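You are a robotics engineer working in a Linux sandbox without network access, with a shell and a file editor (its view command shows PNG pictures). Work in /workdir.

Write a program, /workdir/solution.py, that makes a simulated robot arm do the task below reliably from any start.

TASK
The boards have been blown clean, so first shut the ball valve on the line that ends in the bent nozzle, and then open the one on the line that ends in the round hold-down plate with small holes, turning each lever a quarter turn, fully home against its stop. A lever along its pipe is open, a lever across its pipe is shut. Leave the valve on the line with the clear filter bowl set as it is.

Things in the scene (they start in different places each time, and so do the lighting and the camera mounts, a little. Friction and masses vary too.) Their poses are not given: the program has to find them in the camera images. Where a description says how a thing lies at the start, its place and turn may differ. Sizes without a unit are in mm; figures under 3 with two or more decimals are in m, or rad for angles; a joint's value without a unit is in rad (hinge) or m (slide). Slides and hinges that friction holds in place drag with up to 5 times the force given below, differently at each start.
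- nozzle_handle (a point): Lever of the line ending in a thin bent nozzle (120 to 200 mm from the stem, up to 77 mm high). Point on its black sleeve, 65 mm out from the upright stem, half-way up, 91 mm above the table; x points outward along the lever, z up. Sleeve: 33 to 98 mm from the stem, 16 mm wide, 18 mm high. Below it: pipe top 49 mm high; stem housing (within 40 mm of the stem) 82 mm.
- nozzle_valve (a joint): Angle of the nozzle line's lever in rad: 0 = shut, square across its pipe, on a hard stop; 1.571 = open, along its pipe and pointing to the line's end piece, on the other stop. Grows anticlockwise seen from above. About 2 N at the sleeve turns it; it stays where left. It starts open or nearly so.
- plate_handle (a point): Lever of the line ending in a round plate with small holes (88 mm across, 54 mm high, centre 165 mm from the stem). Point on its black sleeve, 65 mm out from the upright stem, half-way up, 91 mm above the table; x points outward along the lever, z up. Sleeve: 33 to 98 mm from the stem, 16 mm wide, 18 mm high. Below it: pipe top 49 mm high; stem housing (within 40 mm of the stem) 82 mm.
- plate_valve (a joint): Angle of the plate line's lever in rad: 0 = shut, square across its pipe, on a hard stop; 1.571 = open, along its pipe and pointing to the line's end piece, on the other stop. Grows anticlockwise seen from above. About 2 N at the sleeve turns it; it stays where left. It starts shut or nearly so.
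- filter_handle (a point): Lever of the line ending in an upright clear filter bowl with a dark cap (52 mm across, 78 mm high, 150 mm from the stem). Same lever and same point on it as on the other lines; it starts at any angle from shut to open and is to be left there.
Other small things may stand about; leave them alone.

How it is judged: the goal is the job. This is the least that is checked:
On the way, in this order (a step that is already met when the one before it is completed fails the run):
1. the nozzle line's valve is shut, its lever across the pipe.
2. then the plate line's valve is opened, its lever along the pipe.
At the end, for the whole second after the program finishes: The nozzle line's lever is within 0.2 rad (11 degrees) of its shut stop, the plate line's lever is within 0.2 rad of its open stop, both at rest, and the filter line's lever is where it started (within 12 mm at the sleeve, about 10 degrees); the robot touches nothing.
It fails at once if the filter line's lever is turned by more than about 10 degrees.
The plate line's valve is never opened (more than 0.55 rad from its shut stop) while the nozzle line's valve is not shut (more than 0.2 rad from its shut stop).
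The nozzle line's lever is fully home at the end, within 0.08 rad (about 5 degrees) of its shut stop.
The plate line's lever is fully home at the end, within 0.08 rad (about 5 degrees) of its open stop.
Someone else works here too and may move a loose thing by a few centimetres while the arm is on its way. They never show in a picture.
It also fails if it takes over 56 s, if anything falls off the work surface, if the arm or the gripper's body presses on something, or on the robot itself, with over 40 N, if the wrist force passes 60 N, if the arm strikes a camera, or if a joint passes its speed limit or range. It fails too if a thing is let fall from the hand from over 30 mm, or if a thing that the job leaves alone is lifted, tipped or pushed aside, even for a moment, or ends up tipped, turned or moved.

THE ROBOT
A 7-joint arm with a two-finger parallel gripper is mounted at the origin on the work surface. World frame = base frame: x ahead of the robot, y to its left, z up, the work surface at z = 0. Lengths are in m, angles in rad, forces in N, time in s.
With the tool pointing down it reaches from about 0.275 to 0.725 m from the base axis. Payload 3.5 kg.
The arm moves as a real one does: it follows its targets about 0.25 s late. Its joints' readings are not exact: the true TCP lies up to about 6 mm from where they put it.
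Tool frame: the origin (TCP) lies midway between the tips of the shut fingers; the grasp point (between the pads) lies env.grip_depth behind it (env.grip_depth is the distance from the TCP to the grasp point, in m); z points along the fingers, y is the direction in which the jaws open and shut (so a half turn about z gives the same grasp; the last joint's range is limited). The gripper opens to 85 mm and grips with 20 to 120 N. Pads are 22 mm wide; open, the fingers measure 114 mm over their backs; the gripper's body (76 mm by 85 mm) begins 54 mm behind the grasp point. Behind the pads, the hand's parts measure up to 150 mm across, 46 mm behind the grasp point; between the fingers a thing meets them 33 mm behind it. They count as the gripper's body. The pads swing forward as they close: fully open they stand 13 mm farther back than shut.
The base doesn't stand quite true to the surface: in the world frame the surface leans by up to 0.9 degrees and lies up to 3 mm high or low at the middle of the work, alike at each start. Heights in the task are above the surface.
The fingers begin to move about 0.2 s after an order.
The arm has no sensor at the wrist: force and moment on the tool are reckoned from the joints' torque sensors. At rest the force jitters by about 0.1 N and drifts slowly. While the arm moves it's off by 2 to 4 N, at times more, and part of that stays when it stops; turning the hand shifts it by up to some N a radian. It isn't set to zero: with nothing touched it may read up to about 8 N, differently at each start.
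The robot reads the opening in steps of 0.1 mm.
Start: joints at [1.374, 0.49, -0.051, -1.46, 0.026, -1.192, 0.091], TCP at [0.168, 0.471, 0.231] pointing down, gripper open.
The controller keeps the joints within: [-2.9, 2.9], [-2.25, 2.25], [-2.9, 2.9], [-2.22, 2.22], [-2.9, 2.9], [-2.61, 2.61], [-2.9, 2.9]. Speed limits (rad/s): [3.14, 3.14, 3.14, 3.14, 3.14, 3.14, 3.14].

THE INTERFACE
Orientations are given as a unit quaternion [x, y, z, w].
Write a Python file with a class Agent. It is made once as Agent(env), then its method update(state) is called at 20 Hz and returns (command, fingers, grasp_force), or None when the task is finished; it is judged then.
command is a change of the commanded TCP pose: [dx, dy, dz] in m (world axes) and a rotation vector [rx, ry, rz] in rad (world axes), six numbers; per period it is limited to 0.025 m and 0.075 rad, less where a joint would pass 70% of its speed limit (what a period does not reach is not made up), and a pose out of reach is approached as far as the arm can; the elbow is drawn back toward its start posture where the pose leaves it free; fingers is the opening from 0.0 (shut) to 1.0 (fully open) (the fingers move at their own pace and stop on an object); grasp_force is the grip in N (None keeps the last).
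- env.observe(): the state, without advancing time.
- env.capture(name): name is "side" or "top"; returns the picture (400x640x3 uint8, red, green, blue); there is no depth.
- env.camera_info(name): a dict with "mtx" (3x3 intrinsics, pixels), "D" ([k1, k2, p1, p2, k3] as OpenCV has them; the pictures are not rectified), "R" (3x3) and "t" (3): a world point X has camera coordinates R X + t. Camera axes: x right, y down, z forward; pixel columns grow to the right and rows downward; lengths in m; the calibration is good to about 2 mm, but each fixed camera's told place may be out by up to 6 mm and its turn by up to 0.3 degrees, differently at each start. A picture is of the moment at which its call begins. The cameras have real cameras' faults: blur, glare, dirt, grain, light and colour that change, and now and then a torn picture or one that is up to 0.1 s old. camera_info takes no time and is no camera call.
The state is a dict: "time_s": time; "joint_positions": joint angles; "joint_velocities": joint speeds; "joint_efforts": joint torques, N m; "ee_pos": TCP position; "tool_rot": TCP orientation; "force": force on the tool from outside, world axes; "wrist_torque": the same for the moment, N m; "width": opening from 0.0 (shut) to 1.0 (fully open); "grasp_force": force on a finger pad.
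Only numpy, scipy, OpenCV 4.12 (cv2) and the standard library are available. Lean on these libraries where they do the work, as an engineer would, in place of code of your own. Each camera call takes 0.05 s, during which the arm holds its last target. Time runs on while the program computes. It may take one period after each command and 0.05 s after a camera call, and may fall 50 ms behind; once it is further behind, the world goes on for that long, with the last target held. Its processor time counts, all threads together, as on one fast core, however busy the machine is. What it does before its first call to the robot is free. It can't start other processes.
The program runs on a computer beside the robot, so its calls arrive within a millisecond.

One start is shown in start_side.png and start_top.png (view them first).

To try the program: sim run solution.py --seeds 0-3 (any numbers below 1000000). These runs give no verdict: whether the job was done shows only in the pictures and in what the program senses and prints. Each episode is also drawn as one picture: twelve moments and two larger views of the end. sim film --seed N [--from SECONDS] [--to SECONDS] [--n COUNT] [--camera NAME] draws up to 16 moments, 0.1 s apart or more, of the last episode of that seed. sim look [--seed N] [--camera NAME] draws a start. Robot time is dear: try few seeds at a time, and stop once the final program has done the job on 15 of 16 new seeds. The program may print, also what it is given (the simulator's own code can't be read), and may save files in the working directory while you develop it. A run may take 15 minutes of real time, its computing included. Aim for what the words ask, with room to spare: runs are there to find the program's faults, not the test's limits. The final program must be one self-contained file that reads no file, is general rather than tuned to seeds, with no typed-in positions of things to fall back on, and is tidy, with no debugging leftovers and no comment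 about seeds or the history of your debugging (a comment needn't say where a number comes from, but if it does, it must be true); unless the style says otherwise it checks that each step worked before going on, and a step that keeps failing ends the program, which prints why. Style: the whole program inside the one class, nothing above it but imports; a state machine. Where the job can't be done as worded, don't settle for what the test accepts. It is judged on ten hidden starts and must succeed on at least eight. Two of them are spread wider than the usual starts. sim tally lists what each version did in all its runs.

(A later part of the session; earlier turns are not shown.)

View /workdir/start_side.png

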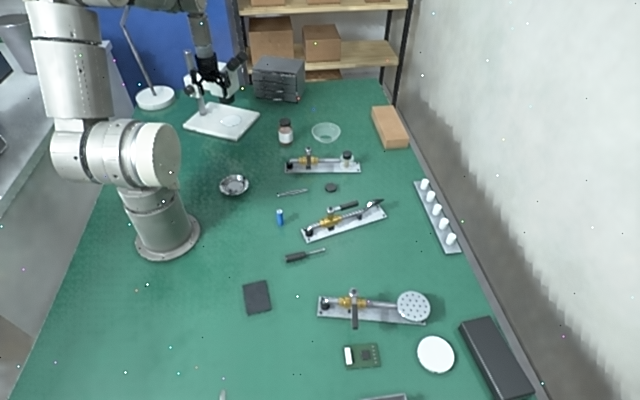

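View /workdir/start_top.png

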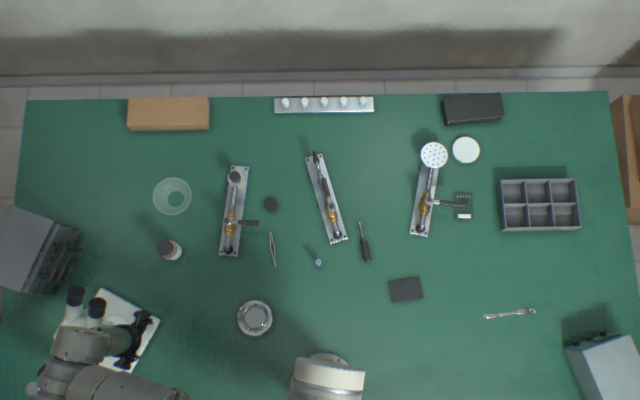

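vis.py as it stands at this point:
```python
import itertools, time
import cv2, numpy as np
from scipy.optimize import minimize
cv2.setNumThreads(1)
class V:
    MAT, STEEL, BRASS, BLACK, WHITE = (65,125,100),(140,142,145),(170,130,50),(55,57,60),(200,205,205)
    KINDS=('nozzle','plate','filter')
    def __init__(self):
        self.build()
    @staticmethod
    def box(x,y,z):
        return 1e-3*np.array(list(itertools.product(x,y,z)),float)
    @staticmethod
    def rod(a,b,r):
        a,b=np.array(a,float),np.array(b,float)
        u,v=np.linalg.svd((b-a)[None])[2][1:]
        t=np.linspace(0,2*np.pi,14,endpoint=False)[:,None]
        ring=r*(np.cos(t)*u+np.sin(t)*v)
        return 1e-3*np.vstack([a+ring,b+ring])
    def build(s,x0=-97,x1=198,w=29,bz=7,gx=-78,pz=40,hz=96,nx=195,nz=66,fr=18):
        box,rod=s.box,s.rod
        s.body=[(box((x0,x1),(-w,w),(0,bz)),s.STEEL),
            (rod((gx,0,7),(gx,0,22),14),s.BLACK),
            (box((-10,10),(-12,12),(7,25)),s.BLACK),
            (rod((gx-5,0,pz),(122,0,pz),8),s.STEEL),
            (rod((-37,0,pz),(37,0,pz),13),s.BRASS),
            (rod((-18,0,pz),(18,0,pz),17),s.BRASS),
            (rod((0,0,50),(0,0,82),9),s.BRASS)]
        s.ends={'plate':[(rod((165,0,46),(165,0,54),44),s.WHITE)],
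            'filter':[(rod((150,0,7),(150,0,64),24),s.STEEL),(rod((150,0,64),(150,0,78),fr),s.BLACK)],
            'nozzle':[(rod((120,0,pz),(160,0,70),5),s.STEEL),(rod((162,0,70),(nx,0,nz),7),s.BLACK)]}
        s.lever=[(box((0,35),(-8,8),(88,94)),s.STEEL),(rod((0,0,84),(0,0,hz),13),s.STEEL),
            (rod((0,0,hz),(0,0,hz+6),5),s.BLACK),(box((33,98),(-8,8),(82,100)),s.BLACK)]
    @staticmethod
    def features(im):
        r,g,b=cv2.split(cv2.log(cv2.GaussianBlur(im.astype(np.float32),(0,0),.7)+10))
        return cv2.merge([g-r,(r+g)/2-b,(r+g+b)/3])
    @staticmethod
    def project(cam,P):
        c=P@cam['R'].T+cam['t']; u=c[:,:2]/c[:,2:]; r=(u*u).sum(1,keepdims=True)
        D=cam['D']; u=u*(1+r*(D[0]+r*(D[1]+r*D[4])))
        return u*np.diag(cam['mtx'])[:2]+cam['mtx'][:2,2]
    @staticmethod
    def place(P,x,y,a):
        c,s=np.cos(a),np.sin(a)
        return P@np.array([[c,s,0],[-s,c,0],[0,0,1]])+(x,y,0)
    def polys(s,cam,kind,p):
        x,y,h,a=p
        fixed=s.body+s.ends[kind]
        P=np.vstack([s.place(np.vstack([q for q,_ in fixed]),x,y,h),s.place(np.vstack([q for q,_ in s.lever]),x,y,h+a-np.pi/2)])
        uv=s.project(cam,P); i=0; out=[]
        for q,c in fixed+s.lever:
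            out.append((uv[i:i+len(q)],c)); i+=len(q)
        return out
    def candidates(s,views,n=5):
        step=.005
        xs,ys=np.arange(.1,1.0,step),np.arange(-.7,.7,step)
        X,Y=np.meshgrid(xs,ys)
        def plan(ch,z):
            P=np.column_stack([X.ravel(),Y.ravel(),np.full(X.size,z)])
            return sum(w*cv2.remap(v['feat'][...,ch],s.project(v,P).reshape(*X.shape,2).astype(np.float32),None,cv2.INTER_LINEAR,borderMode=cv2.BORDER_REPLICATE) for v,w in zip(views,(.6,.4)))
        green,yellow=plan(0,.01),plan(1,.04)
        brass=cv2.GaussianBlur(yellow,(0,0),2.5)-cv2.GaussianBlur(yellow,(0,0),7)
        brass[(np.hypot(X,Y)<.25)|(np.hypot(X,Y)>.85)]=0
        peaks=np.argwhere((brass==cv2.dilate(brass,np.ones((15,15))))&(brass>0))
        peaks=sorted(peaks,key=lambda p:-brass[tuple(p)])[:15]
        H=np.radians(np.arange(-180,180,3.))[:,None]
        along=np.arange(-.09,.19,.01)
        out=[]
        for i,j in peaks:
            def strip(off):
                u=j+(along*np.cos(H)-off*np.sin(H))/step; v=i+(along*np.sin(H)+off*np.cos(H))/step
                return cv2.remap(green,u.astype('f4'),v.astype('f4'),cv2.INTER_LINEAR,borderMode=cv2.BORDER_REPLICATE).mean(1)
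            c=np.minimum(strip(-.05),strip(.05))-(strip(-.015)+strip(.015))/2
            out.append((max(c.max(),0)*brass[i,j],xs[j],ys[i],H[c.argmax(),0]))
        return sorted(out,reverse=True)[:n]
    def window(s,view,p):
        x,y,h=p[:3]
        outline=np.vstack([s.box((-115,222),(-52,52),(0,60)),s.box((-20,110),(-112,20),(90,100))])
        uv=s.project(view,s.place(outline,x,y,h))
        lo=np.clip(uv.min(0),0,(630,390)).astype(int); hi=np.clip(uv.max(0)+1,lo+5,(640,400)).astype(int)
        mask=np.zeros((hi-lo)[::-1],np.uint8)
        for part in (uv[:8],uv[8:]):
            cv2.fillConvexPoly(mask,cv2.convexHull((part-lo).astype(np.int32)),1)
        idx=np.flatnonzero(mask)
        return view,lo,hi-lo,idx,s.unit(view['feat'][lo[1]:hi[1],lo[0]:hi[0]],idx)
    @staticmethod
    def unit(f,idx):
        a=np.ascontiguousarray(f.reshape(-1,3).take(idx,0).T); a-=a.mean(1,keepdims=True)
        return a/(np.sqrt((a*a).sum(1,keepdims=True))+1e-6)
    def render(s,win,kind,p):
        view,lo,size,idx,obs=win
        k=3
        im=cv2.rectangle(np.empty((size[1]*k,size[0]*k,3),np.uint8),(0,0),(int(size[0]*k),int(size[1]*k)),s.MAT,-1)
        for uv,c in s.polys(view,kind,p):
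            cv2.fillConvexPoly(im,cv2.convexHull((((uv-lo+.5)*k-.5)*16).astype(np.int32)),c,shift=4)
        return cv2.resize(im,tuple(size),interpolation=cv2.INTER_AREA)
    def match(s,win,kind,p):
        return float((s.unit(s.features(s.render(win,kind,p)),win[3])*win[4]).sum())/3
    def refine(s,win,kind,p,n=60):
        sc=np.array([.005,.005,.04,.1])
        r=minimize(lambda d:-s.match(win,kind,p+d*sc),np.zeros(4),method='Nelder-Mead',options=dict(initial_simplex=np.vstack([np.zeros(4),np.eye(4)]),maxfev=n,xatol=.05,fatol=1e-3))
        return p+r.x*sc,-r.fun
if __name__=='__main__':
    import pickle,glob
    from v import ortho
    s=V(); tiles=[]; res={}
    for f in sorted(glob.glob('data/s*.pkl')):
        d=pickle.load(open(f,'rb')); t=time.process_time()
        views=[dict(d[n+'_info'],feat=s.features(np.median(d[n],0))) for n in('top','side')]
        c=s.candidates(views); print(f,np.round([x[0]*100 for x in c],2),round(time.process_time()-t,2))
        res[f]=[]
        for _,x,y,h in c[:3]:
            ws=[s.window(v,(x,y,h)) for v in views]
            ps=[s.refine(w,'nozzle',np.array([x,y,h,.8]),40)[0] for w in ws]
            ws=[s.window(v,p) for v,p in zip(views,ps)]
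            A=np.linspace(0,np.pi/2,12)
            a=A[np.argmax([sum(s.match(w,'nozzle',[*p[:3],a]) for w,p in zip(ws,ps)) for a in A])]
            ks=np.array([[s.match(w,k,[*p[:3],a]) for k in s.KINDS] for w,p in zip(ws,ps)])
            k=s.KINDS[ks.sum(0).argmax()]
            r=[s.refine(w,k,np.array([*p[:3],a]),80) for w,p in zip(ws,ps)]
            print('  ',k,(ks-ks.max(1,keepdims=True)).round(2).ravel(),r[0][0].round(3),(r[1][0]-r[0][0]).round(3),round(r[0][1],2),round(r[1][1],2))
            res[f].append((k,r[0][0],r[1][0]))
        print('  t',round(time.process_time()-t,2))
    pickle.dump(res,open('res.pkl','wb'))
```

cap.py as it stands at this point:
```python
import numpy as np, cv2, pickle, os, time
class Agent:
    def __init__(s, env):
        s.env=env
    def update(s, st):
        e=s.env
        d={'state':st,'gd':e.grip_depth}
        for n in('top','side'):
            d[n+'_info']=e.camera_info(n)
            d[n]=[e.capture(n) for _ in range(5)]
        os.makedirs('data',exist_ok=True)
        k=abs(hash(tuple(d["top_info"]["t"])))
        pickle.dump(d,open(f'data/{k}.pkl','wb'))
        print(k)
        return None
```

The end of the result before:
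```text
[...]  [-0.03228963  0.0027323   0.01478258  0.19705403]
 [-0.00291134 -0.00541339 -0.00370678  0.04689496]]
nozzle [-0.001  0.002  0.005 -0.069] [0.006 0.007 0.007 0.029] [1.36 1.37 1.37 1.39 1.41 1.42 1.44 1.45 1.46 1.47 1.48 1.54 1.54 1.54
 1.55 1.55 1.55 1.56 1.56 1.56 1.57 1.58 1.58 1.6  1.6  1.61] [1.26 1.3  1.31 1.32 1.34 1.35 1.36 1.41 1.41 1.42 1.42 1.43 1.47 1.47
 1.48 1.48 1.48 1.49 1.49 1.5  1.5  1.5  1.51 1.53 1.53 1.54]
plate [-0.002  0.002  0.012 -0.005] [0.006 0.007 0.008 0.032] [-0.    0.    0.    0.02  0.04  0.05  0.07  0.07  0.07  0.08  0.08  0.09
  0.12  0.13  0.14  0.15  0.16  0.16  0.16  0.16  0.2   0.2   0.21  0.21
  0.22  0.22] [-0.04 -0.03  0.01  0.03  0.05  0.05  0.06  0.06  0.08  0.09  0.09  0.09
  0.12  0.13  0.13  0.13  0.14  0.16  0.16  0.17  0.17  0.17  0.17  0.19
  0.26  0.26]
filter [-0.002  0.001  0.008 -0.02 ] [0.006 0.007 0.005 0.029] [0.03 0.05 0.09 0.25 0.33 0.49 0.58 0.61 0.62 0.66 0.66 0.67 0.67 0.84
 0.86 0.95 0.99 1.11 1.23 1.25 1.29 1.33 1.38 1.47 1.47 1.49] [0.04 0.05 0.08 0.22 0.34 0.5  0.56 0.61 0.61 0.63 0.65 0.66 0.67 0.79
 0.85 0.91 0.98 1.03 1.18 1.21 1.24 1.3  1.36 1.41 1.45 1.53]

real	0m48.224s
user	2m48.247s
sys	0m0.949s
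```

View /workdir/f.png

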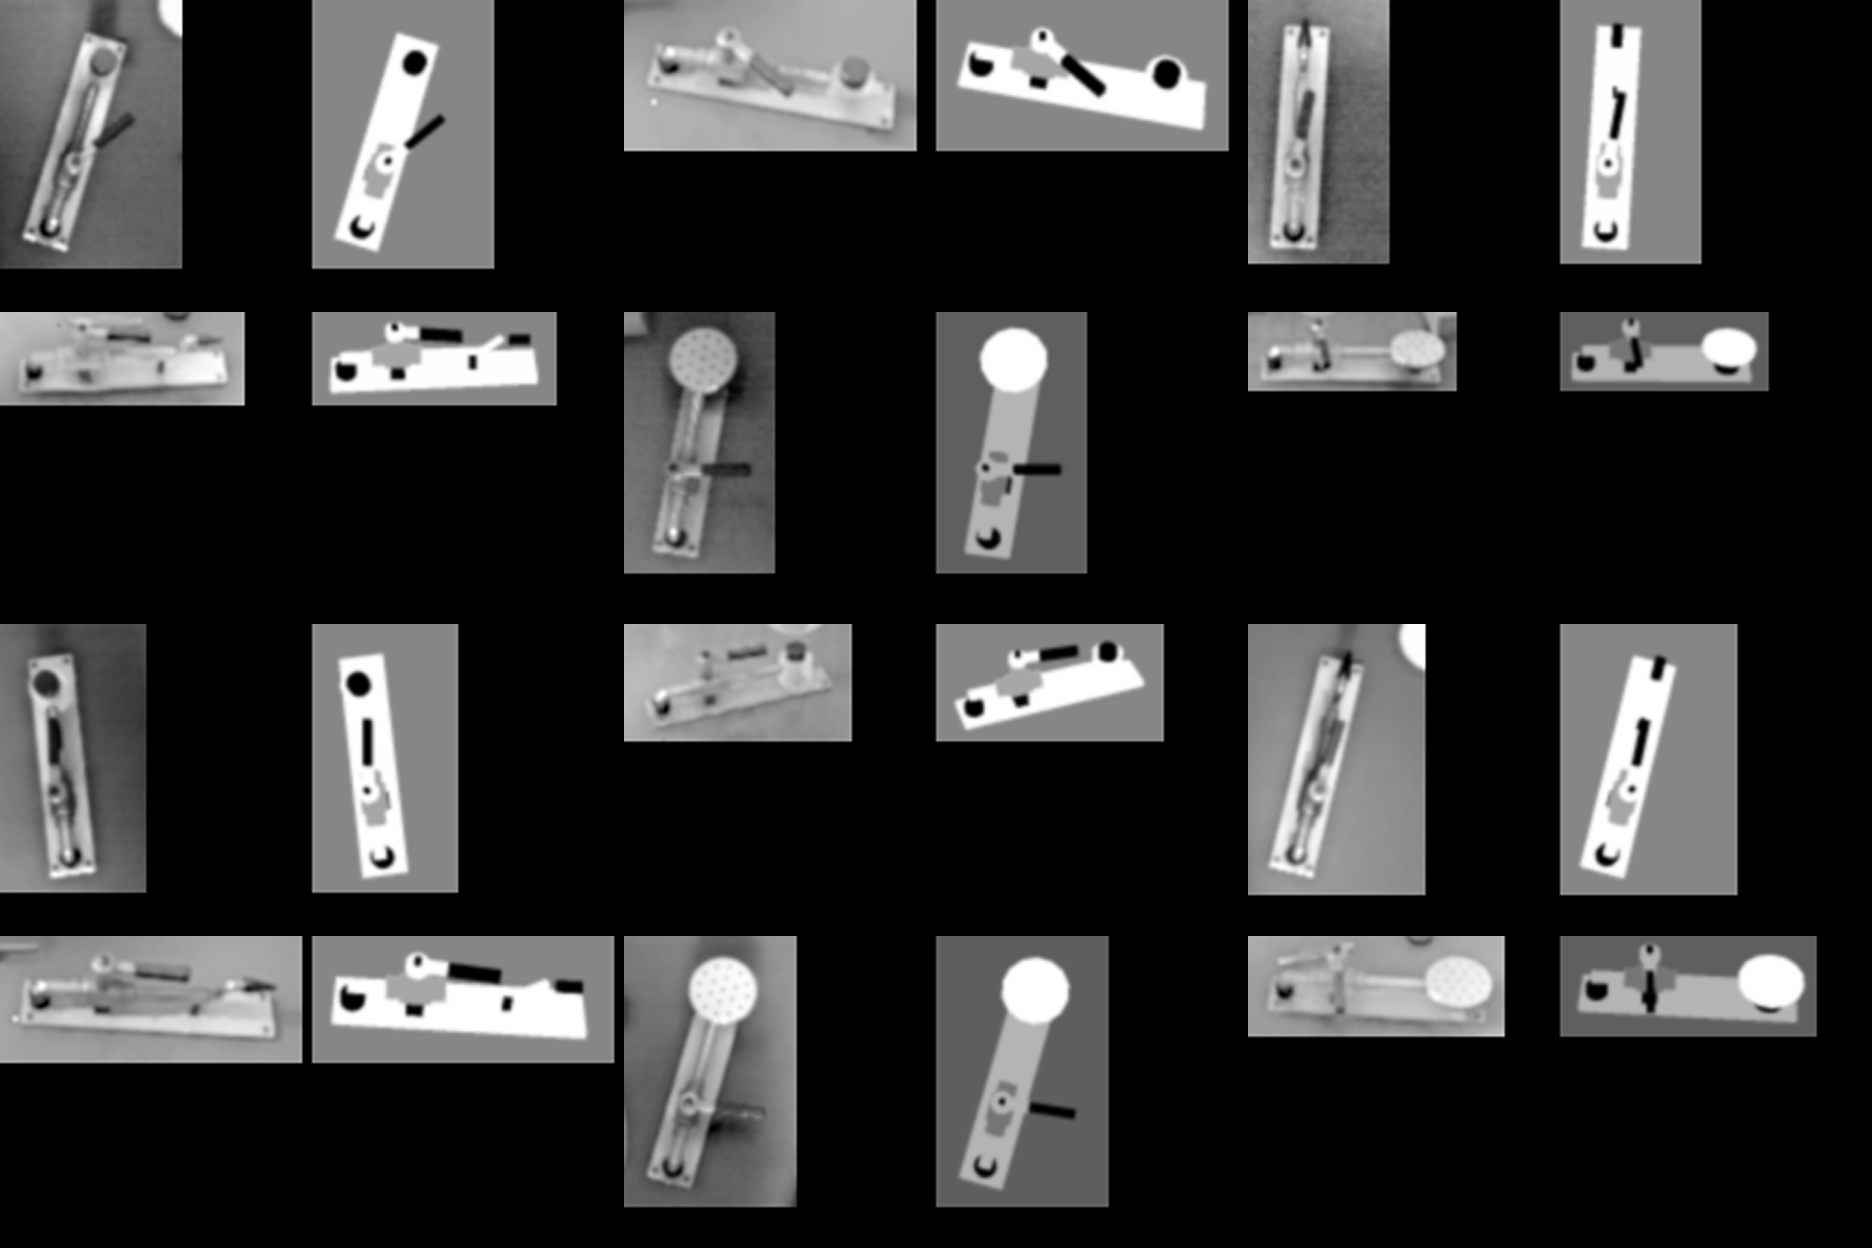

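```bash
cd /workdir; cat > solution.py <<'E'
import itertools

import cv2
import numpy as np
from scipy.optimize import linear_sum_assignment, minimize
from scipy.spatial.distance import cdist
from scipy.spatial.transform import Rotation


class Agent:
    """Shuts the nozzle line's valve, then opens the plate line's valve.

    The lines are found by fitting a rendered model to both cameras' pictures.
    Each lever is pushed round with the shut fingertips until its stop is felt,
    and is then checked in the pictures with the arm out of the way.

    A line is (stem x, stem y, pipe heading, valve angle); a pose is (x, y, z, yaw).
    """

    SHUT, OPEN = 0.0, np.pi / 2
    JOBS = (("nozzle", SHUT), ("plate", OPEN))
    KINDS = ("nozzle", "plate", "filter")
    PERIOD = 0.05
    TIME_LIMIT = 56.0
    TURN_TIME = 15.0            # s needed for one go at a lever
    MAX_TRIES = 3

    # Vision
    CAMERAS = ("top", "side")
    CAMERA_WEIGHTS = np.array([0.65, 0.35])
    MAT, STEEL, BRASS = (65, 125, 100), (140, 142, 145), (170, 130, 50)
    BLACK, SLEEVE, WHITE = (55, 57, 60), (75, 77, 80), (200, 205, 205)
    MIN_MATCH = 0.55            # correlation below which a fit is no line
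    SEEN_HOME = 0.13            # rad; a lever seen farther from its stop is not home

    # Motion
    TRAVEL_Z, HOVER_Z, PUSH_Z = 0.20, 0.125, 0.073
    UPRIGHT_REACH = 0.66        # beyond this distance the hand leans outward
    PUSH_OFFSET = 0.019         # half a sleeve plus half a pad
    SWEEP_SPEED, SEAT_SPEED = 0.05, 0.009
    STOP_BAND = 0.022           # the stop lies within this of where it was seen

    # Forces, N
    BUMP_FORCE, SEAT_FORCE, JAM_FORCE = 10.0, 10.0, 25.0

    def __init__(self, env):
        self.env = env
        self.build_model()
        self.lines = {}
        self.job = 0
        self.tries = 0
        self.failed_looks = 0
        self.seated = False
        self.extra_gap = 0.0
        self.home = None
        self.handler = self.start

    # ------------------------------------------------------------ state machine

    def update(self, state):
        self.state = state
        self.command = np.zeros(6)
        self.handler()
        return None if self.handler is None else (self.command, 0.0, 60.0)

    def enter(self, handler):
        self.handler = handler
        self.entered = self.state["time_s"]

    def elapsed(self):
        return self.state["time_s"] - self.entered

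    def finish(self, message):
        print(message)
        self.handler = None

    def start(self):
        self.resync()
        x_axis = self.rotation.as_matrix()[:, 0]
        self.home = np.append(self.position, np.arctan2(x_axis[1], x_axis[0]))
        self.pose = self.home.copy()
        self.enter(self.look)

    def look(self):
        """Survey the lines, check the last turn and decide what comes next."""
        lines = self.survey()
        if lines is None:
            self.failed_looks += 1
            if self.failed_looks >= self.MAX_TRIES:
                self.finish("Stopped: the three lines cannot be made out in the pictures.")
            return
        self.lines, self.failed_looks = lines, 0

        kind, goal = self.JOBS[self.job]
        if self.seated and abs(lines[kind][3] - goal) < self.SEEN_HOME:
            print(f"The {kind} line's lever is home (seen at {lines[kind][3]:.2f} rad).")
            self.job, self.tries, self.extra_gap = self.job + 1, 0, 0.0
            if self.job == len(self.JOBS):
                return self.finish("Done.")
            kind, goal = self.JOBS[self.job]
        if self.tries >= self.MAX_TRIES or self.state["time_s"] > self.TIME_LIMIT - self.TURN_TIME:
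            return self.finish(f"Stopped: the {kind} line's lever is not confirmed home "
                               f"(seen at {lines[kind][3]:.2f} rad) and no try is left.")
        self.tries += 1
        self.seated = False
        self.plan_push(kind, goal)
        above = self.push_pose(self.progress, self.TRAVEL_Z)
        self.move([above, self.push_pose(self.progress, self.HOVER_Z)], self.steady)

    def follow(self):
        """Play the planned path, then hand over to the next state."""
        self.aim(self.path.pop(0))
        if not self.path:
            self.enter(self.after_path)

    def steady(self):
        """Come to rest beside and above the lever, and zero the force."""
        if self.at_rest():
            self.resync()
            self.force_zero = np.array(self.state["force"])
            self.enter(self.descend)

    def descend(self):
        """Lower the fingertips beside the sleeve, giving way if they land on something."""
        if self.force()[2] > self.BUMP_FORCE:
            print("The fingertips landed on something; trying again farther from the lever.")
            self.extra_gap += 0.008
            return self.withdraw()
        self.aim(self.push_pose(self.progress, max(self.PUSH_Z, self.pose[2] - 0.035 * self.PERIOD)))
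        if self.pose[2] <= self.PUSH_Z and self.at_rest():
            self.force_zero = np.array(self.state["force"])
            self.drags = [0.0]
            self.enter(self.sweep)

    def sweep(self):
        """Push the lever briskly until its stop is near, noting how hard it drags."""
        if np.linalg.norm(self.force()) > self.JAM_FORCE:
            print("The lever jammed before its stop.")
            return self.withdraw()
        self.drags.append(self.resistance())
        to_go = -self.STOP_BAND - self.progress
        self.advance(min(self.SWEEP_SPEED, self.SEAT_SPEED + 0.1 * self.elapsed(),
                         self.SEAT_SPEED + 4.0 * max(to_go, 0.0)))
        if to_go <= 0:
            self.drag = max(np.median(self.drags[-10:]), 0.0)
            self.enter(self.seat)

    def seat(self):
        """Creep on until the force stands well above the lever's drag."""
        if self.resistance() > self.drag + self.SEAT_FORCE:
            self.enter(self.confirm)
        elif self.progress > self.STOP_BAND + 0.01 or np.linalg.norm(self.force()) > 1.5 * self.JAM_FORCE:
            print("The lever's stop was not felt.")
            self.withdraw()
        else:
            self.advance(self.SEAT_SPEED)

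    def confirm(self):
        """Hold still: a stop keeps pushing back, whereas a sticky lever gives way."""
        if self.elapsed() < 0.4:
            return
        if self.resistance() > self.drag + 0.8 * self.SEAT_FORCE:
            self.seated = True
            self.withdraw()
        else:
            self.enter(self.seat)

    def withdraw(self):
        """Back off the lever, rise, and return to where the arm hides nothing."""
        if self.handler != self.descend:
            self.progress -= 0.012
        self.move([self.push_pose(self.progress, self.pose[2]),
                   self.push_pose(self.progress, self.TRAVEL_Z), self.home], self.park)

    def park(self):
        if self.elapsed() > 0.25:
            self.enter(self.look)

    # ------------------------------------------------------------------- motion

    def plan_push(self, kind, goal):
        """Choose where the fingertips go down: clear of the lever and of the other lines."""
        x, y, heading, angle = self.lines[kind]
        self.stem = np.array([x, y])
        self.sense = 1.0 if goal == self.OPEN else -1.0
        self.stop_bearing = heading + goal - self.OPEN
        # Of the hand's two equivalent yaws, take the one that keeps the last joint mid-range.
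        midway = self.stop_bearing - self.sense * np.pi / 4 + np.pi / 2
        self.yaw_offset = np.pi / 2 - np.pi * np.round((midway - np.arctan2(y, x)) / np.pi)

        obstacles = np.vstack([self.tall_parts(k, line) for k, line in self.lines.items() if k != kind])
        footprint = self.box((-11, 0, 11), (-15, 0, 15), (0,))

        def begin(radius, gap):
            self.radius = radius
            self.progress = -radius * abs(goal - angle) - gap - self.extra_gap

        def merit(choice):
            begin(*choice)
            poses = [self.push_pose(p, 0.0) for p in np.linspace(self.progress, 0.0, 15)]
            swept = np.vstack([self.place(footprint, p[0], p[1], p[3]) for p in poses])
            clearance = (cdist(swept[:, :2], obstacles[:, :2]) - obstacles[:, 2]).min()
            return min(clearance, choice[1]) + 0.1 * min(clearance, 0.03) + 0.05 * choice[0]

        begin(*max(itertools.product((0.075, 0.070, 0.065), (0.022, 0.018, 0.014, 0.010)), key=merit))

    def tall_parts(self, kind, line):
        """Circles (x, y, radius) covering those parts of a line that reach the fingertips' height."""
        x, y, heading, angle = line
        lever = [(0, 0, 0.015)] + [(r, 0, 0.009) for r in np.linspace(0.02, 0.093, 10)]
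        end = {"nozzle": [(r, 0, 0.008) for r in np.linspace(0.135, 0.195, 7)],
               "filter": [(0.15, 0, 0.026)], "plate": []}[kind]
        return np.vstack([self.place(np.array(lever), x, y, heading + angle - self.OPEN),
                          self.place(np.reshape(end, (-1, 3)), x, y, heading)])

    def push_pose(self, progress, z):
        """Pose on the arc round the stem; progress is arc length, zero with the lever on its stop."""
        bearing = self.stop_bearing + self.sense * progress / self.radius
        tip = self.place(np.array([self.radius, -self.sense * self.PUSH_OFFSET, z]), *self.stem, bearing)
        return np.append(tip, bearing + self.yaw_offset)

    def advance(self, speed):
        self.progress += speed * self.PERIOD
        self.aim(self.push_pose(self.progress, self.PUSH_Z))

    def force(self):
        return np.array(self.state["force"]) - self.force_zero

    def resistance(self):
        """Force with which the lever opposes the push."""
        bearing = self.stop_bearing + self.sense * self.progress / self.radius
        return self.sense * self.force()[:2] @ (np.sin(bearing), -np.cos(bearing))

    def at_rest(self):
        return np.abs(self.state["joint_velocities"]).max() < 0.015 or self.elapsed() > 3.0

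    def move(self, waypoints, then):
        """Plan smooth legs through the waypoints, swinging round the base rather than across it."""
        def polar(pose):
            return np.array([np.hypot(pose[0], pose[1]), np.arctan2(pose[1], pose[0]), pose[2], pose[3]])

        self.path = []
        for a, b in itertools.pairwise(map(polar, [self.pose, *waypoints])):
            d = b - a
            length = np.linalg.norm([d[0], d[1] * max(a[0], b[0]), d[2]])
            duration = max(length / 0.28, abs(d[3]) / 0.85, 1.7 * np.sqrt(length), 0.3)
            t = np.linspace(0, 1, int(duration / self.PERIOD) + 2)[1:]
            for r, azimuth, z, yaw in a + np.outer(t * t * (3 - 2 * t), d):
                self.path.append(np.array([r * np.cos(azimuth), r * np.sin(azimuth), z, yaw]))
        self.after_path = then
        self.enter(self.follow)

    def aim(self, pose):
        """Command one period's step toward a pose."""
        reach = np.hypot(pose[0], pose[1])
        lean = np.clip(2.5 * (reach - self.UPRIGHT_REACH), 0.0, 0.3)
        rotation = (Rotation.from_rotvec(lean / reach * np.array([pose[1], -pose[0], 0.0]))
                    * Rotation.from_euler("xz", [np.pi, pose[3]]))
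        shift, turn = pose[:3] - self.position, (rotation * self.rotation.inv()).as_rotvec()
        shift *= 0.024 / max(np.linalg.norm(shift), 0.024)
        turn *= 0.072 / max(np.linalg.norm(turn), 0.072)
        self.pose = pose
        self.position = self.position + shift
        self.rotation = Rotation.from_rotvec(turn) * self.rotation
        self.command = np.concatenate([shift, turn])

    def resync(self):
        """Take the resting arm's measured pose as the commanded one."""
        self.position = np.array(self.state["ee_pos"])
        self.rotation = Rotation.from_quat(self.state["tool_rot"])

    # ------------------------------------------------------------- line's model

    def build_model(self):
        """Convex parts in mm, x along the pipe or lever from the stem, in drawing order."""
        box, rod = self.box, self.rod
        self.body = [(box((-97, 202), (-29, 29), (0, 10)), self.STEEL),
                     (rod((-75, 0, 10), (-75, 0, 22), 15), self.BLACK),
                     (box((-10, 10), (-16, 16), (10, 25)), self.BLACK),
                     (rod((-80, 0, 40), (122, 0, 40), 8), self.STEEL),
                     (rod((-35, 0, 40), (35, 0, 40), 13), self.BRASS),
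                     (rod((-18, 0, 40), (18, 0, 40), 17), self.BRASS),
                     (rod((0, 0, 50), (0, 0, 82), 10), self.BRASS)]
        self.ends = {"nozzle": [(rod((120, 0, 40), (150, 0, 68), 5), self.STEEL),
                                (rod((162, 0, 66), (192, 0, 64), 7), self.BLACK)],
                     "plate": [(rod((165, 0, 10), (165, 0, 46), 21), self.BLACK),
                               (rod((165, 0, 46), (165, 0, 54), 44), self.WHITE)],
                     "filter": [(rod((150, 0, 10), (150, 0, 62), 24), self.STEEL),
                                (rod((150, 0, 60), (150, 0, 76), 17), self.SLEEVE)]}
        self.lever = [(box((0, 35), (-7, 7), (88, 94)), self.STEEL),
                      (rod((0, 0, 84), (0, 0, 96), 13), self.STEEL),
                      (rod((0, 0, 96), (0, 0, 103), 4), self.BLACK),
                      (box((34, 97), (-7, 7), (83, 99)), self.SLEEVE)]

    @staticmethod
    def box(xs, ys, zs):
        return 1e-3 * np.array(list(itertools.product(xs, ys, zs)), float)

    @staticmethod
    def rod(a, b, radius):
        u, v = np.linalg.svd(np.subtract([b], a))[2][1:]
        t = np.linspace(0, 2 * np.pi, 14, endpoint=False)[:, None]
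        ring = radius * (np.cos(t) * u + np.sin(t) * v)
        return 1e-3 * np.vstack([ring + a, ring + b])

    @staticmethod
    def place(points, x, y, angle):
        c, s = np.cos(angle), np.sin(angle)
        return points @ np.array([[c, s, 0], [-s, c, 0], [0, 0, 1]]) + (x, y, 0)

    # ------------------------------------------------------------------- vision

    def survey(self):
        """Return {kind: line} for the three lines, or None if they cannot be made out."""
        views = [self.take_view(name) for name in self.CAMERAS]
        found = sorted((self.examine(views, spot) for spot in self.find_valves(views)),
                       key=lambda f: -f["scores"].max())[:3]
        if len(found) < 3:
            return None
        if self.lines:
            cost = cdist([f["fits"][0][:2] for f in found], [self.lines[k][:2] for k in self.KINDS])
        else:
            cost = np.array([self.start_misfit(f["fits"][0][3]) - f["scores"] for f in found])
        lines = {}
        for i, k in zip(*linear_sum_assignment(cost)):
            kind = self.KINDS[k]
            fits, scores = zip(*(self.refine(window, kind, fit, 90)
                                 for window, fit in zip(found[i]["windows"], found[i]["fits"])))
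            weights = self.CAMERA_WEIGHTS * (np.array(scores) > self.MIN_MATCH)
            if not weights.any():
                return None
            lines[kind] = np.average(fits, axis=0, weights=weights)
        return lines

    def start_misfit(self, angle):
        """Penalty for each kind of line if its lever could not start at this angle."""
        return 0.2 * np.clip([self.OPEN - angle - 0.4, angle - self.SHUT - 0.4, 0.0], 0.0, None)

    def take_view(self, name):
        """Camera data with a feature picture; the median of several frames hides grain and tears."""
        picture = np.median([self.env.capture(name) for _ in range(3)], axis=0)
        info = {key: np.asarray(value, float) for key, value in self.env.camera_info(name).items()
                if key in ("mtx", "D", "R", "t")}
        return dict(info, rvec=cv2.Rodrigues(info["R"])[0], features=self.features(picture))

    @staticmethod
    def features(picture):
        """Greenness, yellowness and brightness, as logarithms so that shadows matter little."""
        r, g, b = cv2.split(cv2.log(cv2.GaussianBlur(picture.astype(np.float32), (0, 0), 0.7) + 10))
        return cv2.merge([g - r, (r + g) / 2 - b, (r + g + b) / 3])

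    @staticmethod
    def project(view, points):
        return cv2.projectPoints(points, view["rvec"], view["t"], view["mtx"], view["D"])[0][:, 0]

    @staticmethod
    def sample(picture, u, v):
        return cv2.remap(picture, u.astype(np.float32), v.astype(np.float32), cv2.INTER_LINEAR,
                         borderMode=cv2.BORDER_REPLICATE)

    def find_valves(self, views):
        """Likeliest (x, y, heading): brass spots within reach that sit on a strip which is not green."""
        cell = 0.005
        xs, ys = np.meshgrid(np.arange(0.1, 1.0, cell), np.arange(-0.7, 0.7, cell))

        def plan_view(channel, z):
            points = np.column_stack([xs.ravel(), ys.ravel(), np.full(xs.size, z)])
            return sum(weight * self.sample(view["features"][..., channel],
                                            *self.project(view, points).T.reshape(2, *xs.shape))
                       for view, weight in zip(views, self.CAMERA_WEIGHTS))

        green, yellow = plan_view(0, 0.01), plan_view(1, 0.04)
        brass = cv2.GaussianBlur(yellow, (0, 0), 2.5) - cv2.GaussianBlur(yellow, (0, 0), 7)
        brass[(np.hypot(xs, ys) < 0.25) | (np.hypot(xs, ys) > 0.85)] = 0
        peaks = np.argwhere((brass == cv2.dilate(brass, np.ones((19, 19)))) & (brass > 0))

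        headings = np.radians(np.arange(-180, 180, 3.0))
        cos, sin = np.cos(headings)[:, None] / cell, np.sin(headings)[:, None] / cell
        along = np.arange(-0.09, 0.19, 0.01)
        spots = []
        for i, j in sorted(peaks, key=lambda p: -brass[tuple(p)])[:15]:
            strips = [self.sample(green, j + along * cos - side * sin, i + along * sin + side * cos).mean(1)
                      for side in (-0.05, 0.05, -0.015, 0.015)]
            contrast = np.min(strips[:2], axis=0) - np.mean(strips[2:], axis=0)
            spots.append((contrast.max() * brass[i, j], xs[i, j], ys[i, j], headings[contrast.argmax()]))
        return [spot[1:] for spot in sorted(spots, reverse=True)[:5]]

    def examine(self, views, spot):
        """Fit a line at a spot in each camera, find its lever, and score each kind of end piece."""
        fits = [self.refine(self.window(view, spot), "nozzle", np.append(spot, self.OPEN / 2), 40)[0]
                for view in views]
        windows = [self.window(view, fit) for view, fit in zip(views, fits)]

        def score(kind, angle):
            return self.CAMERA_WEIGHTS @ [self.match(window, kind, [*fit[:3], angle])
                                          for window, fit in zip(windows, fits)]

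        angle = max(np.linspace(self.SHUT, self.OPEN, 14), key=lambda a: score("nozzle", a))
        return {"windows": windows, "fits": [np.append(fit[:3], angle) for fit in fits],
                "scores": np.array([score(kind, angle) for kind in self.KINDS])}

    def window(self, view, line):
        """The pixels that a line and its lever's sweep can cover, with their features."""
        bounds = (self.box((-115, 222), (-52, 52), (0, 60)), self.box((-20, 110), (-112, 20), (90, 100)))
        outlines = [self.project(view, self.place(b, *line[:3])) for b in bounds]
        frame = np.array(view["features"].shape[1::-1])
        low = np.clip(np.vstack(outlines).min(0), 0, frame - 10).astype(int)
        high = np.clip(np.vstack(outlines).max(0) + 1, low + 10, frame).astype(int)
        mask = np.zeros((high - low)[::-1], np.uint8)
        for outline in outlines:
            cv2.fillConvexPoly(mask, cv2.convexHull((outline - low).astype(np.int32)), 1)
        pixels = np.flatnonzero(mask if mask.any() else mask + 1)
        seen = self.normalised(view["features"][low[1]:high[1], low[0]:high[0]], pixels)
        return {"view": view, "origin": low, "size": high - low, "pixels": pixels, "seen": seen}

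    @staticmethod
    def normalised(features, pixels):
        rows = np.ascontiguousarray(features.reshape(-1, 3).take(pixels, axis=0).T)
        rows -= rows.mean(axis=1, keepdims=True)
        return rows / (np.linalg.norm(rows, axis=1, keepdims=True) + 1e-6)

    def match(self, window, kind, line):
        """Correlation between a window and the model drawn into it, at threefold resolution."""
        x, y, heading, angle = line
        fixed = self.body + self.ends[kind]
        points = np.vstack([self.place(np.vstack([p for p, _ in fixed]), x, y, heading),
                            self.place(np.vstack([p for p, _ in self.lever]), x, y, heading + angle - self.OPEN)])
        corners = (3 * (self.project(window["view"], points) - window["origin"]) + 1) * 16
        width, height = map(int, window["size"])
        canvas = np.empty((3 * height, 3 * width, 3), np.uint8)
        cv2.rectangle(canvas, (0, 0), (3 * width, 3 * height), self.MAT, cv2.FILLED)
        for part, colour in fixed + self.lever:
            cv2.fillConvexPoly(canvas, cv2.convexHull(corners[:len(part)].astype(np.int32)), colour, shift=4)
            corners = corners[len(part):]
        drawn = self.features(cv2.resize(canvas, (width, height), interpolation=cv2.INTER_AREA))
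        return float((self.normalised(drawn, window["pixels"]) * window["seen"]).sum()) / 3

    def refine(self, window, kind, line, evaluations):
        """Return the best fit near a line, and its correlation."""
        simplex = line + np.vstack([np.zeros(4), np.diag([0.005, 0.005, 0.04, 0.1])])
        result = minimize(lambda p: -self.match(window, kind, p), line, method="Nelder-Mead",
                          options={"initial_simplex": simplex, "maxfev": evaluations})
        return result.x, -result.fun
E
cat > mkdbg.sh <<'E'
sed 's/^class Agent:/class Base:/' solution.py > dbg.py
cat >> dbg.py <<'F'

import pickle,os
class Agent(Base):
    def __init__(s,env):
        super().__init__(env); s.log=[]; s.shots=[]; s.last=None
        s.key=abs(hash(tuple(env.camera_info('top')['t'])))
    def take_view(s,n):
        v=super().take_view(n); s.shots.append({**v,'features':v['features'].astype('f2')}); return v
    def survey(s):
        r=super().survey()
        print('   seen',r and {k:r[k].round(3).tolist() for k in s.KINDS}); return r
    def update(s,st):
        r=super().update(st)
        n=s.handler.__name__ if s.handler else 'end'
        inpush=hasattr(s,'force_zero')
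        s.log.append(dict(st,n=n,cmd=s.position.copy(),prog=getattr(s,'progress',0),res=s.resistance() if inpush else 0,f=s.force() if inpush else np.zeros(3)))
        if n!=s.last and (n in('steady','sweep','seat','confirm','end') or s.last=='confirm'):
            print(f"   {st['time_s']:.1f} {n} prog {getattr(s,'progress',0)*1e3:.1f} R {getattr(s,'radius',0)} res {s.log[-1]['res']:.1f} F {s.log[-1]['f'].round(1)} lag {((s.position-st['ee_pos'])*1e3).round(1)} reach {np.hypot(*s.position[:2]):.3f}")
        s.last=n
        if r is None:
            os.makedirs('logs',exist_ok=True); pickle.dump((s.log,s.shots),open(f'logs/{s.key}.pkl','wb')); print('KEY',s.key)
        return r
F
E
cat > off.py <<'E'
import pickle,glob,time,numpy as np,cv2,itertools
cv2.setNumThreads(1)
from solution import Agent
from scipy.spatial.distance import cdist
class Env:
    def __init__(s,d): s.d=d; s.i=0
    def capture(s,n): s.i+=1; return s.d[n][s.i%5]
    def camera_info(s,n): return s.d[n+'_info']
for f in sorted(glob.glob('data/s*.pkl')):
    a=Agent(Env(pickle.load(open(f,'rb')))); ex=[]; o=a.examine
    a.examine=lambda *x:(ex.append(o(*x)),ex[-1])[1]
    t=time.process_time(); a.lines=a.survey(); t=time.process_time()-t
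    out=f'{f[-7:-4]} {t:.2f} {np.round([e["scores"].max() for e in ex],2)} '+str([round(float(a.lines[k][3]),2) for k in a.KINDS])+str([round(float(a.lines[k][1]),2) for k in a.KINDS])
    for k,g in a.JOBS:
        a.plan_push(k,g); ob=np.vstack([a.tall_parts(j,l) for j,l in a.lines.items() if j!=k])
        ps=[a.push_pose(p,0) for p in np.linspace(a.progress,0,30)]
        sw=np.vstack([a.place(a.box((-11,0,11),(-15,0,15),(0,)),p[0],p[1],p[3]) for p in ps])
        out+=f' | R{a.radius} gap {-a.progress-a.radius*abs(g-a.lines[k][3]):.3f} clr {(cdist(sw[:,:2],ob[:,:2])-ob[:,2]).min():.3f} reach {max(np.hypot(*p[:2]) for p in ps):.2f}'
    print(out)
E
OMP_NUM_THREADS=1 python3 off.py; python3 --version
```

```text
000 0.63 [0.92 0.82 0.85 0.46 0.49] [1.56, -0.01, 0.23][0.08, -0.12, 0.3] | R0.075 gap 0.022 clr 0.055 reach 0.57 | R0.075 gap 0.022 clr 0.219 reach 0.58
001 0.64 [0.84 0.79 0.79 0.29 0.34] [1.37, 0.17, 0.67][-0.37, 0.06, 0.29] | R0.075 gap 0.022 clr 0.317 reach 0.68 | R0.075 gap 0.022 clr 0.145 reach 0.52
002 0.67 [0.89 0.87 0.82 0.42 0.38] [1.46, 0.12, 0.99][0.06, 0.33, -0.25] | R0.075 gap 0.022 clr 0.151 reach 0.53 | R0.075 gap 0.022 clr 0.184 reach 0.75
003 0.65 [0.87 0.85 0.92 0.44 0.42] [1.59, 0.1, 1.47][-0.25, 0.0, 0.26] | R0.075 gap 0.022 clr 0.155 reach 0.65 | R0.075 gap 0.022 clr 0.148 reach 0.55
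004 0.63 [0.87 0.9  0.91 0.42 0.48] [1.6, 0.17, 0.56][-0.06, 0.13, -0.28] | R0.075 gap 0.022 clr 0.059 reach 0.60 | R0.075 gap 0.022 clr 0.065 reach 0.72
005 0.61 [0.92 0.87 0.8  0.27 0.46] [1.53, 0.19, 1.35][0.38, -0.28, 0.01] | R0.075 gap 0.022 clr 0.260 reach 0.66 | R0.075 gap 0.022 clr 0.242 reach 0.71
006 0.64 [0.86 0.88 0.9  0.4  0.44] [1.57, 0.17, 0.06][0.33, -0.39, 0.03] | R0.075 gap 0.022 clr 0.208 reach 0.66 | R0.075 gap 0.022 clr 0.340 reach 0.75
007 0.60 [0.84 0.88 0.86 0.49 0.41] [1.5, 0.08, 0.87][0.12, -0.16, 0.27] | R0.065 gap 0.022 clr 0.032 reach 0.58 | R0.075 gap 0.022 clr 0.311 reach 0.67
008 0.68 [0.9  0.89 0.9  0.47 0.42] [1.56, 0.03, 0.65][-0.3, 0.27, -0.01] | R0.075 gap 0.022 clr 0.155 reach 0.65 | R0.075 gap 0.022 clr 0.178 reach 0.66
009 0.61 [0.85 0.87 0.88 0.45 0.37] [1.52, 0.19, 0.49][-0.01, -0.23, 0.27] | R0.075 gap 0.022 clr 0.112 reach 0.67 | R0.075 gap 0.022 clr 0.157 reach 0.68
010 0.62 [0.89 0.89 0.92 0.44 0.5 ] [1.57, 0.15, 1.45][-0.09, -0.26, 0.23] | R0.075 gap 0.022 clr 0.069 reach 0.66 | R0.075 gap 0.022 clr 0.157 reach 0.74
011 0.67 [0.81 0.89 0.73 0.24 0.41] [1.4, 0.04, 1.21][-0.32, 0.36, 0.01] | R0.075 gap 0.022 clr 0.323 reach 0.71 | R0.075 gap 0.022 clr 0.241 reach 0.59
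012 0.60 [0.91 0.91 0.88 0.4  0.39] [1.44, 0.04, 0.68][-0.09, -0.23, 0.28] | R0.075 gap 0.022 clr 0.074 reach 0.56 | R0.075 gap 0.022 clr 0.140 reach 0.71
013 0.62 [0.9  0.88 0.89 0.36 0.42] [1.55, 0.07, 0.6][0.11, -0.28, 0.28] | R0.075 gap 0.022 clr 0.046 reach 0.69 | R0.075 gap 0.022 clr 0.387 reach 0.70
014 0.66 [0.86 0.87 0.86 0.44 0.35] [1.47, 0.05, 0.34][-0.35, 0.01, 0.29] | R0.075 gap 0.022 clr 0.215 reach 0.66 | R0.075 gap 0.022 clr 0.213 reach 0.71
015 0.70 [0.89 0.9  0.8  0.46 0.45] [1.34, 0.21, 1.38][-0.26, 0.35, -0.03] | R0.075 gap 0.022 clr 0.197 reach 0.74 | R0.075 gap 0.022 clr 0.223 reach 0.67
016 0.65 [0.88 0.9  0.83 0.38 0.38] [1.56, 0.14, 1.5][-0.03, -0.36, 0.26] | R0.075 gap 0.022 clr 0.197 reach 0.69 | R0.075 gap 0.022 clr 0.308 reach 0.66
017 0.67 [0.86 0.91 0.89 0.41 0.38] [1.57, 0.23, 0.05][-0.27, 0.32, 0.01] | R0.075 gap 0.022 clr 0.148 reach 0.73 | R0.075 gap 0.022 clr 0.199 reach 0.71
018 0.64 [0.88 0.88 0.83 0.43 0.43] [1.57, 0.17, 0.02][-0.34, 0.17, -0.03] | R0.075 gap 0.022 clr 0.135 reach 0.68 | R0.075 gap 0.022 clr 0.135 reach 0.50
019 0.61 [0.92 0.93 0.84 0.43 0.46] [1.55, 0.13, 0.66][-0.28, 0.0, 0.27] | R0.075 gap 0.022 clr 0.163 reach 0.68 | R0.075 gap 0.022 clr 0.176 reach 0.65
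020 0.62 [0.82 0.85 0.85 0.39 0.44] [1.33, -0.01, 1.25][-0.35, 0.27, -0.02] | R0.075 gap 0.022 clr 0.254 reach 0.70 | R0.075 gap 0.022 clr 0.188 reach 0.60
021 0.64 [0.9  0.83 0.87 0.38 0.5 ] [1.52, 0.03, 1.08][0.15, -0.3, -0.03] | R0.075 gap 0.022 clr 0.047 reach 0.70 | R0.075 gap 0.022 clr 0.283 reach 0.75
022 0.63 [0.9  0.87 0.87 0.35 0.4 ] [1.38, 0.07, 1.25][0.34, -0.21, 0.0] | R0.075 gap 0.022 clr 0.233 reach 0.71 | R0.075 gap 0.022 clr 0.151 reach 0.65
023 0.64 [0.9  0.87 0.91 0.46 0.32] [1.43, 0.1, 0.6][-0.03, 0.17, -0.26] | R0.075 gap 0.022 clr 0.065 reach 0.59 | R0.075 gap 0.022 clr 0.089 reach 0.61
024 0.64 [0.88 0.87 0.91 0.45 0.46] [1.51, 0.0, 0.93][-0.01, 0.27, -0.26] | R0.075 gap 0.022 clr 0.146 reach 0.58 | R0.075 gap 0.022 clr 0.192 reach 0.57
025 0.61 [0.85 0.88 0.84 0.37 0.36] [1.35, 0.15, 0.82][0.02, -0.27, 0.21] | R0.075 gap 0.022 clr 0.113 reach 0.51 | R0.075 gap 0.022 clr 0.298 reach 0.57
Python 3.13.15
```

```bash
cd /workdir; sed -i 's/^        self.env = env$/        cv2.setNumThreads(1)\n        self.env = env/' solution.py; sh mkdbg.sh; sim run dbg.py --seeds 7 --film | tee run.log
cat > plot.py <<'E'
import pickle,re,sys,numpy as np,cv2
rows=[]
for s,k in re.findall(r'seed (\d+):.*?KEY (\d+)',open('run.log').read(),re.S):
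    L,_=pickle.load(open(f'logs/{k}.pkl','rb')); im=np.full((260,1700,3),255,'u1')
    t=np.array([l['time_s'] for l in L]); X=t*30
    for v in(-10,0,10,20,30): cv2.line(im,(0,180-v*5),(1700,180-v*5),(200,200,200))
    on=np.array([l['n'] in('descend','sweep','seat','confirm') for l in L]); on=np.convolve(on,np.r_[np.zeros(12),np.ones(13)],'same')>0
    for y,c in(([l['res'] for l in L],(0,0,255)),([l['f'][2] for l in L],(255,0,0)),([np.linalg.norm(l['f']) for l in L],(0,160,0)),([1e3*np.linalg.norm(l['cmd']-l['ee_pos']) for l in L],(0,0,0))):
        cv2.polylines(im,[np.c_[X,180-5*np.array(y)*on].astype('i4')],False,c)
    for i in range(1,len(L)):
        if L[i]['n']!=L[i-1]['n']: cv2.putText(im,L[i]['n'][:4],(int(X[i]),235+10*(i%3)),0,.35,(0,0,0)); cv2.line(im,(int(X[i]),215),(int(X[i]),230),(0,0,0))
    cv2.putText(im,s,(5,20),0,.7,(0,0,0),2); rows.append(im)
cv2.imwrite('p.png',np.vstack(rows))
E
python3 plot.py; ls pics
```

View /workdir/p.png

```text
seed 7: ran (38.95 s, 1.5 s of it while the program computed)
  peaks (forces smoothed over 0.04 s; joint_speed as a share of its limit): {'wrist_N': 24.29, 'joint_speed': 0.47}
  printed:
       seen {'nozzle': [0.495, 0.12, 0.431, 1.498], 'plate': [0.572, -0.162, -0.104, 0.081], 'filter': [0.49, 0.272, 0.148, 0.858]}
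       3.3 steady prog -119.3 R 0.065 res 0.0 F [0. 0. 0.] lag [ -2.4  -4.1 -47.4] reach 0.561
       6.5 sweep prog -119.3 R 0.065 res 0.0 F [0. 0. 0.] lag [-0.   0.  -0.8] reach 0.561
       8.8 seat prog -21.3 R 0.065 res 8.5 F [ 7.7  4.2 -1.6] lag [-5.1 -7.2 -0.1] reach 0.560
       12.3 confirm prog 9.3 R 0.065 res 18.8 F [ 20.1  -1.4 -11.3] lag [-6.7 -2.3 -0.2] reach 0.535
       12.7 follow prog -2.7 R 0.065 res 22.0 F [ 23.7   2.1 -14.8] lag [-6.8 -2.  -0.4] reach 0.535
       seen {'nozzle': [0.494, 0.12, 0.43, -0.02], 'plate': [0.572, -0.162, -0.103, 0.083], 'filter': [0.49, 0.272, 0.148, 0.849]}
    The nozzle line's lever is home (seen at -0.02 rad).
       20.9 steady prog -133.6 R 0.075 res -2.1 F [ 1.1 -3.6 -1.1] lag [ -1.4  -1.1 -42.3] reach 0.578
       25.8 sweep prog -133.6 R 0.075 res 0.0 F [0. 0. 0.] lag [-0.   0.  -0.7] reach 0.578
       28.5 seat prog -21.2 R 0.075 res 6.0 F [-6.7 -3.7 -2.8] lag [8.1 7.5 1.9] reach 0.668
       31.5 confirm prog 5.4 R 0.075 res 16.7 F [ -6.4 -16.5  -7.9] lag [ 5.9 10.9  1.5] reach 0.672
       31.9 follow prog -6.6 R 0.075 res 20.8 F [ -6.9 -19.8  -7.9] lag [ 5.6 11.   1.4] reach 0.672
       seen {'nozzle': [0.494, 0.12, 0.429, -0.02], 'plate': [0.573, -0.162, -0.108, 1.629], 'filter': [0.49, 0.272, 0.149, 0.853]}
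    The plate line's lever is home (seen at 1.63 rad).
    Done.
       36.9 end prog -6.6 R 0.075 res -1.3 F [ 1.1  1.1 -0.8] lag [-1.6  0.1 -0.4] reach 0.496
    KEY 7591847887369763451
seed 7 drawn, picture: /workdir/pics/film_27_7.png
1 run
film_27_7.png
look_1.png
look_2.png
```

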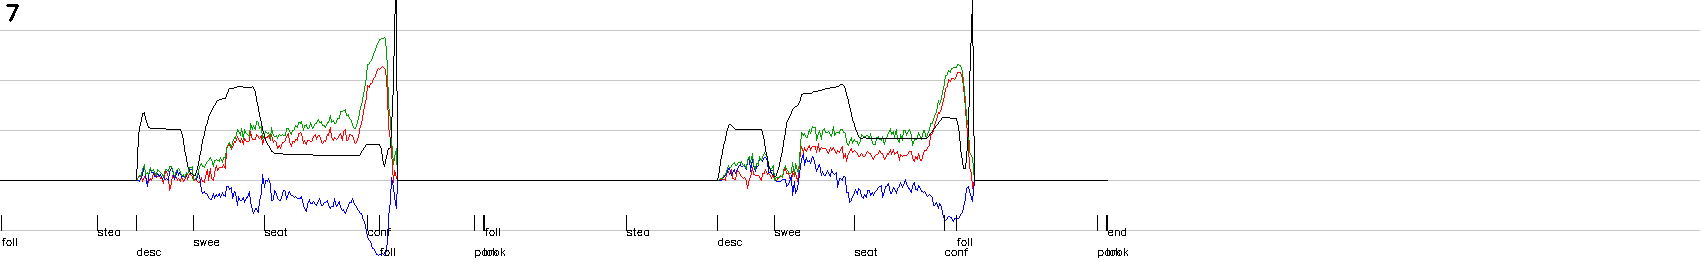

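View /workdir/pics/film_27_7.png

```bash
cd /workdir; sim film --seed 7 --from 5 --to 13.5 --n 6 --camera side
```

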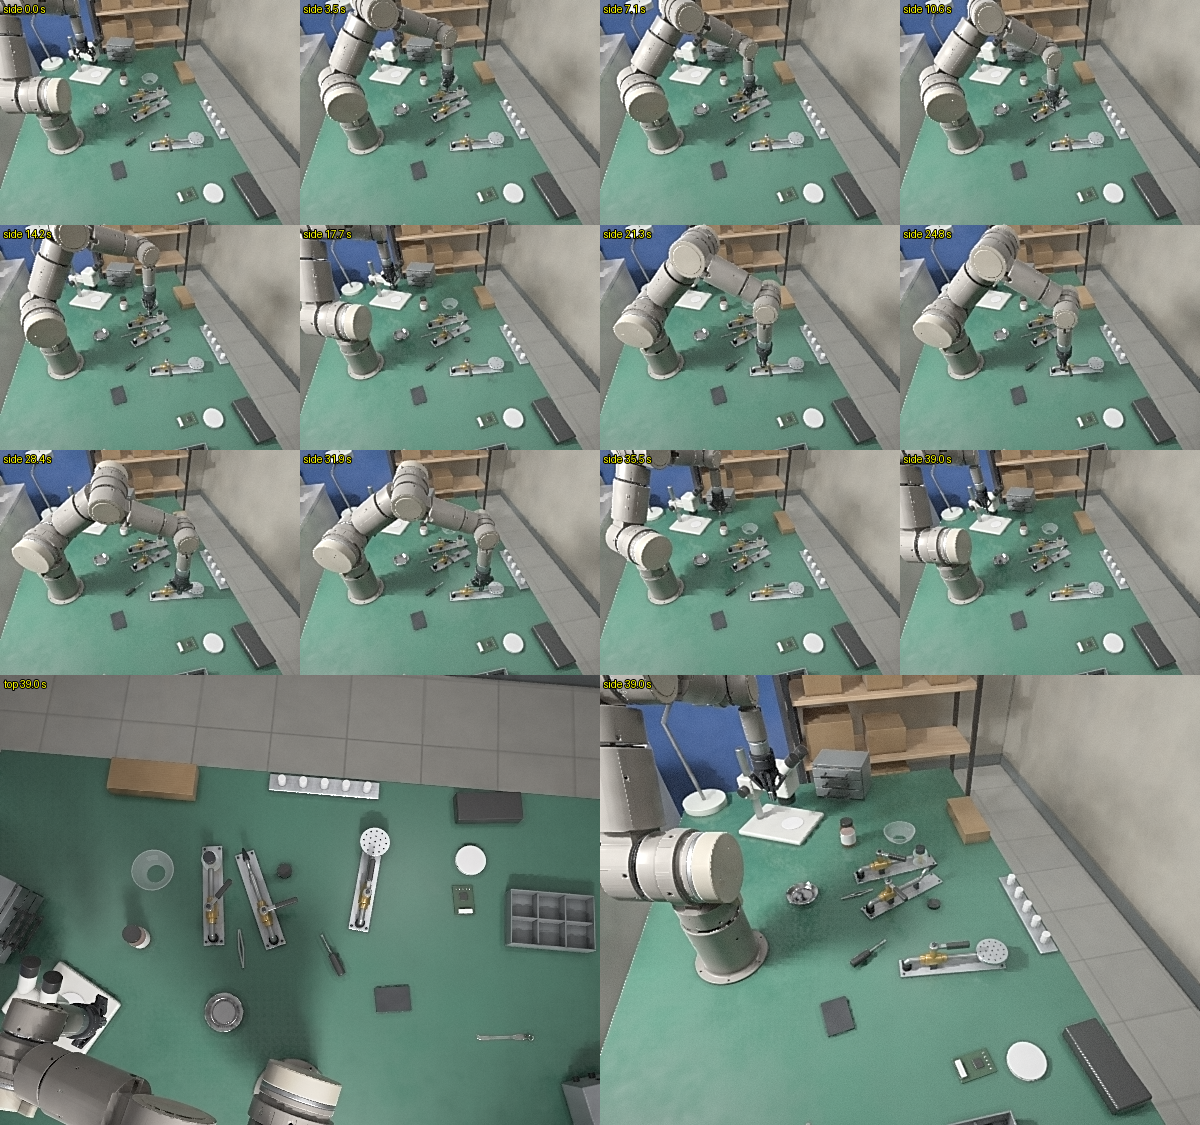

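```text
picture: /workdir/pics/part_0_7.png
```

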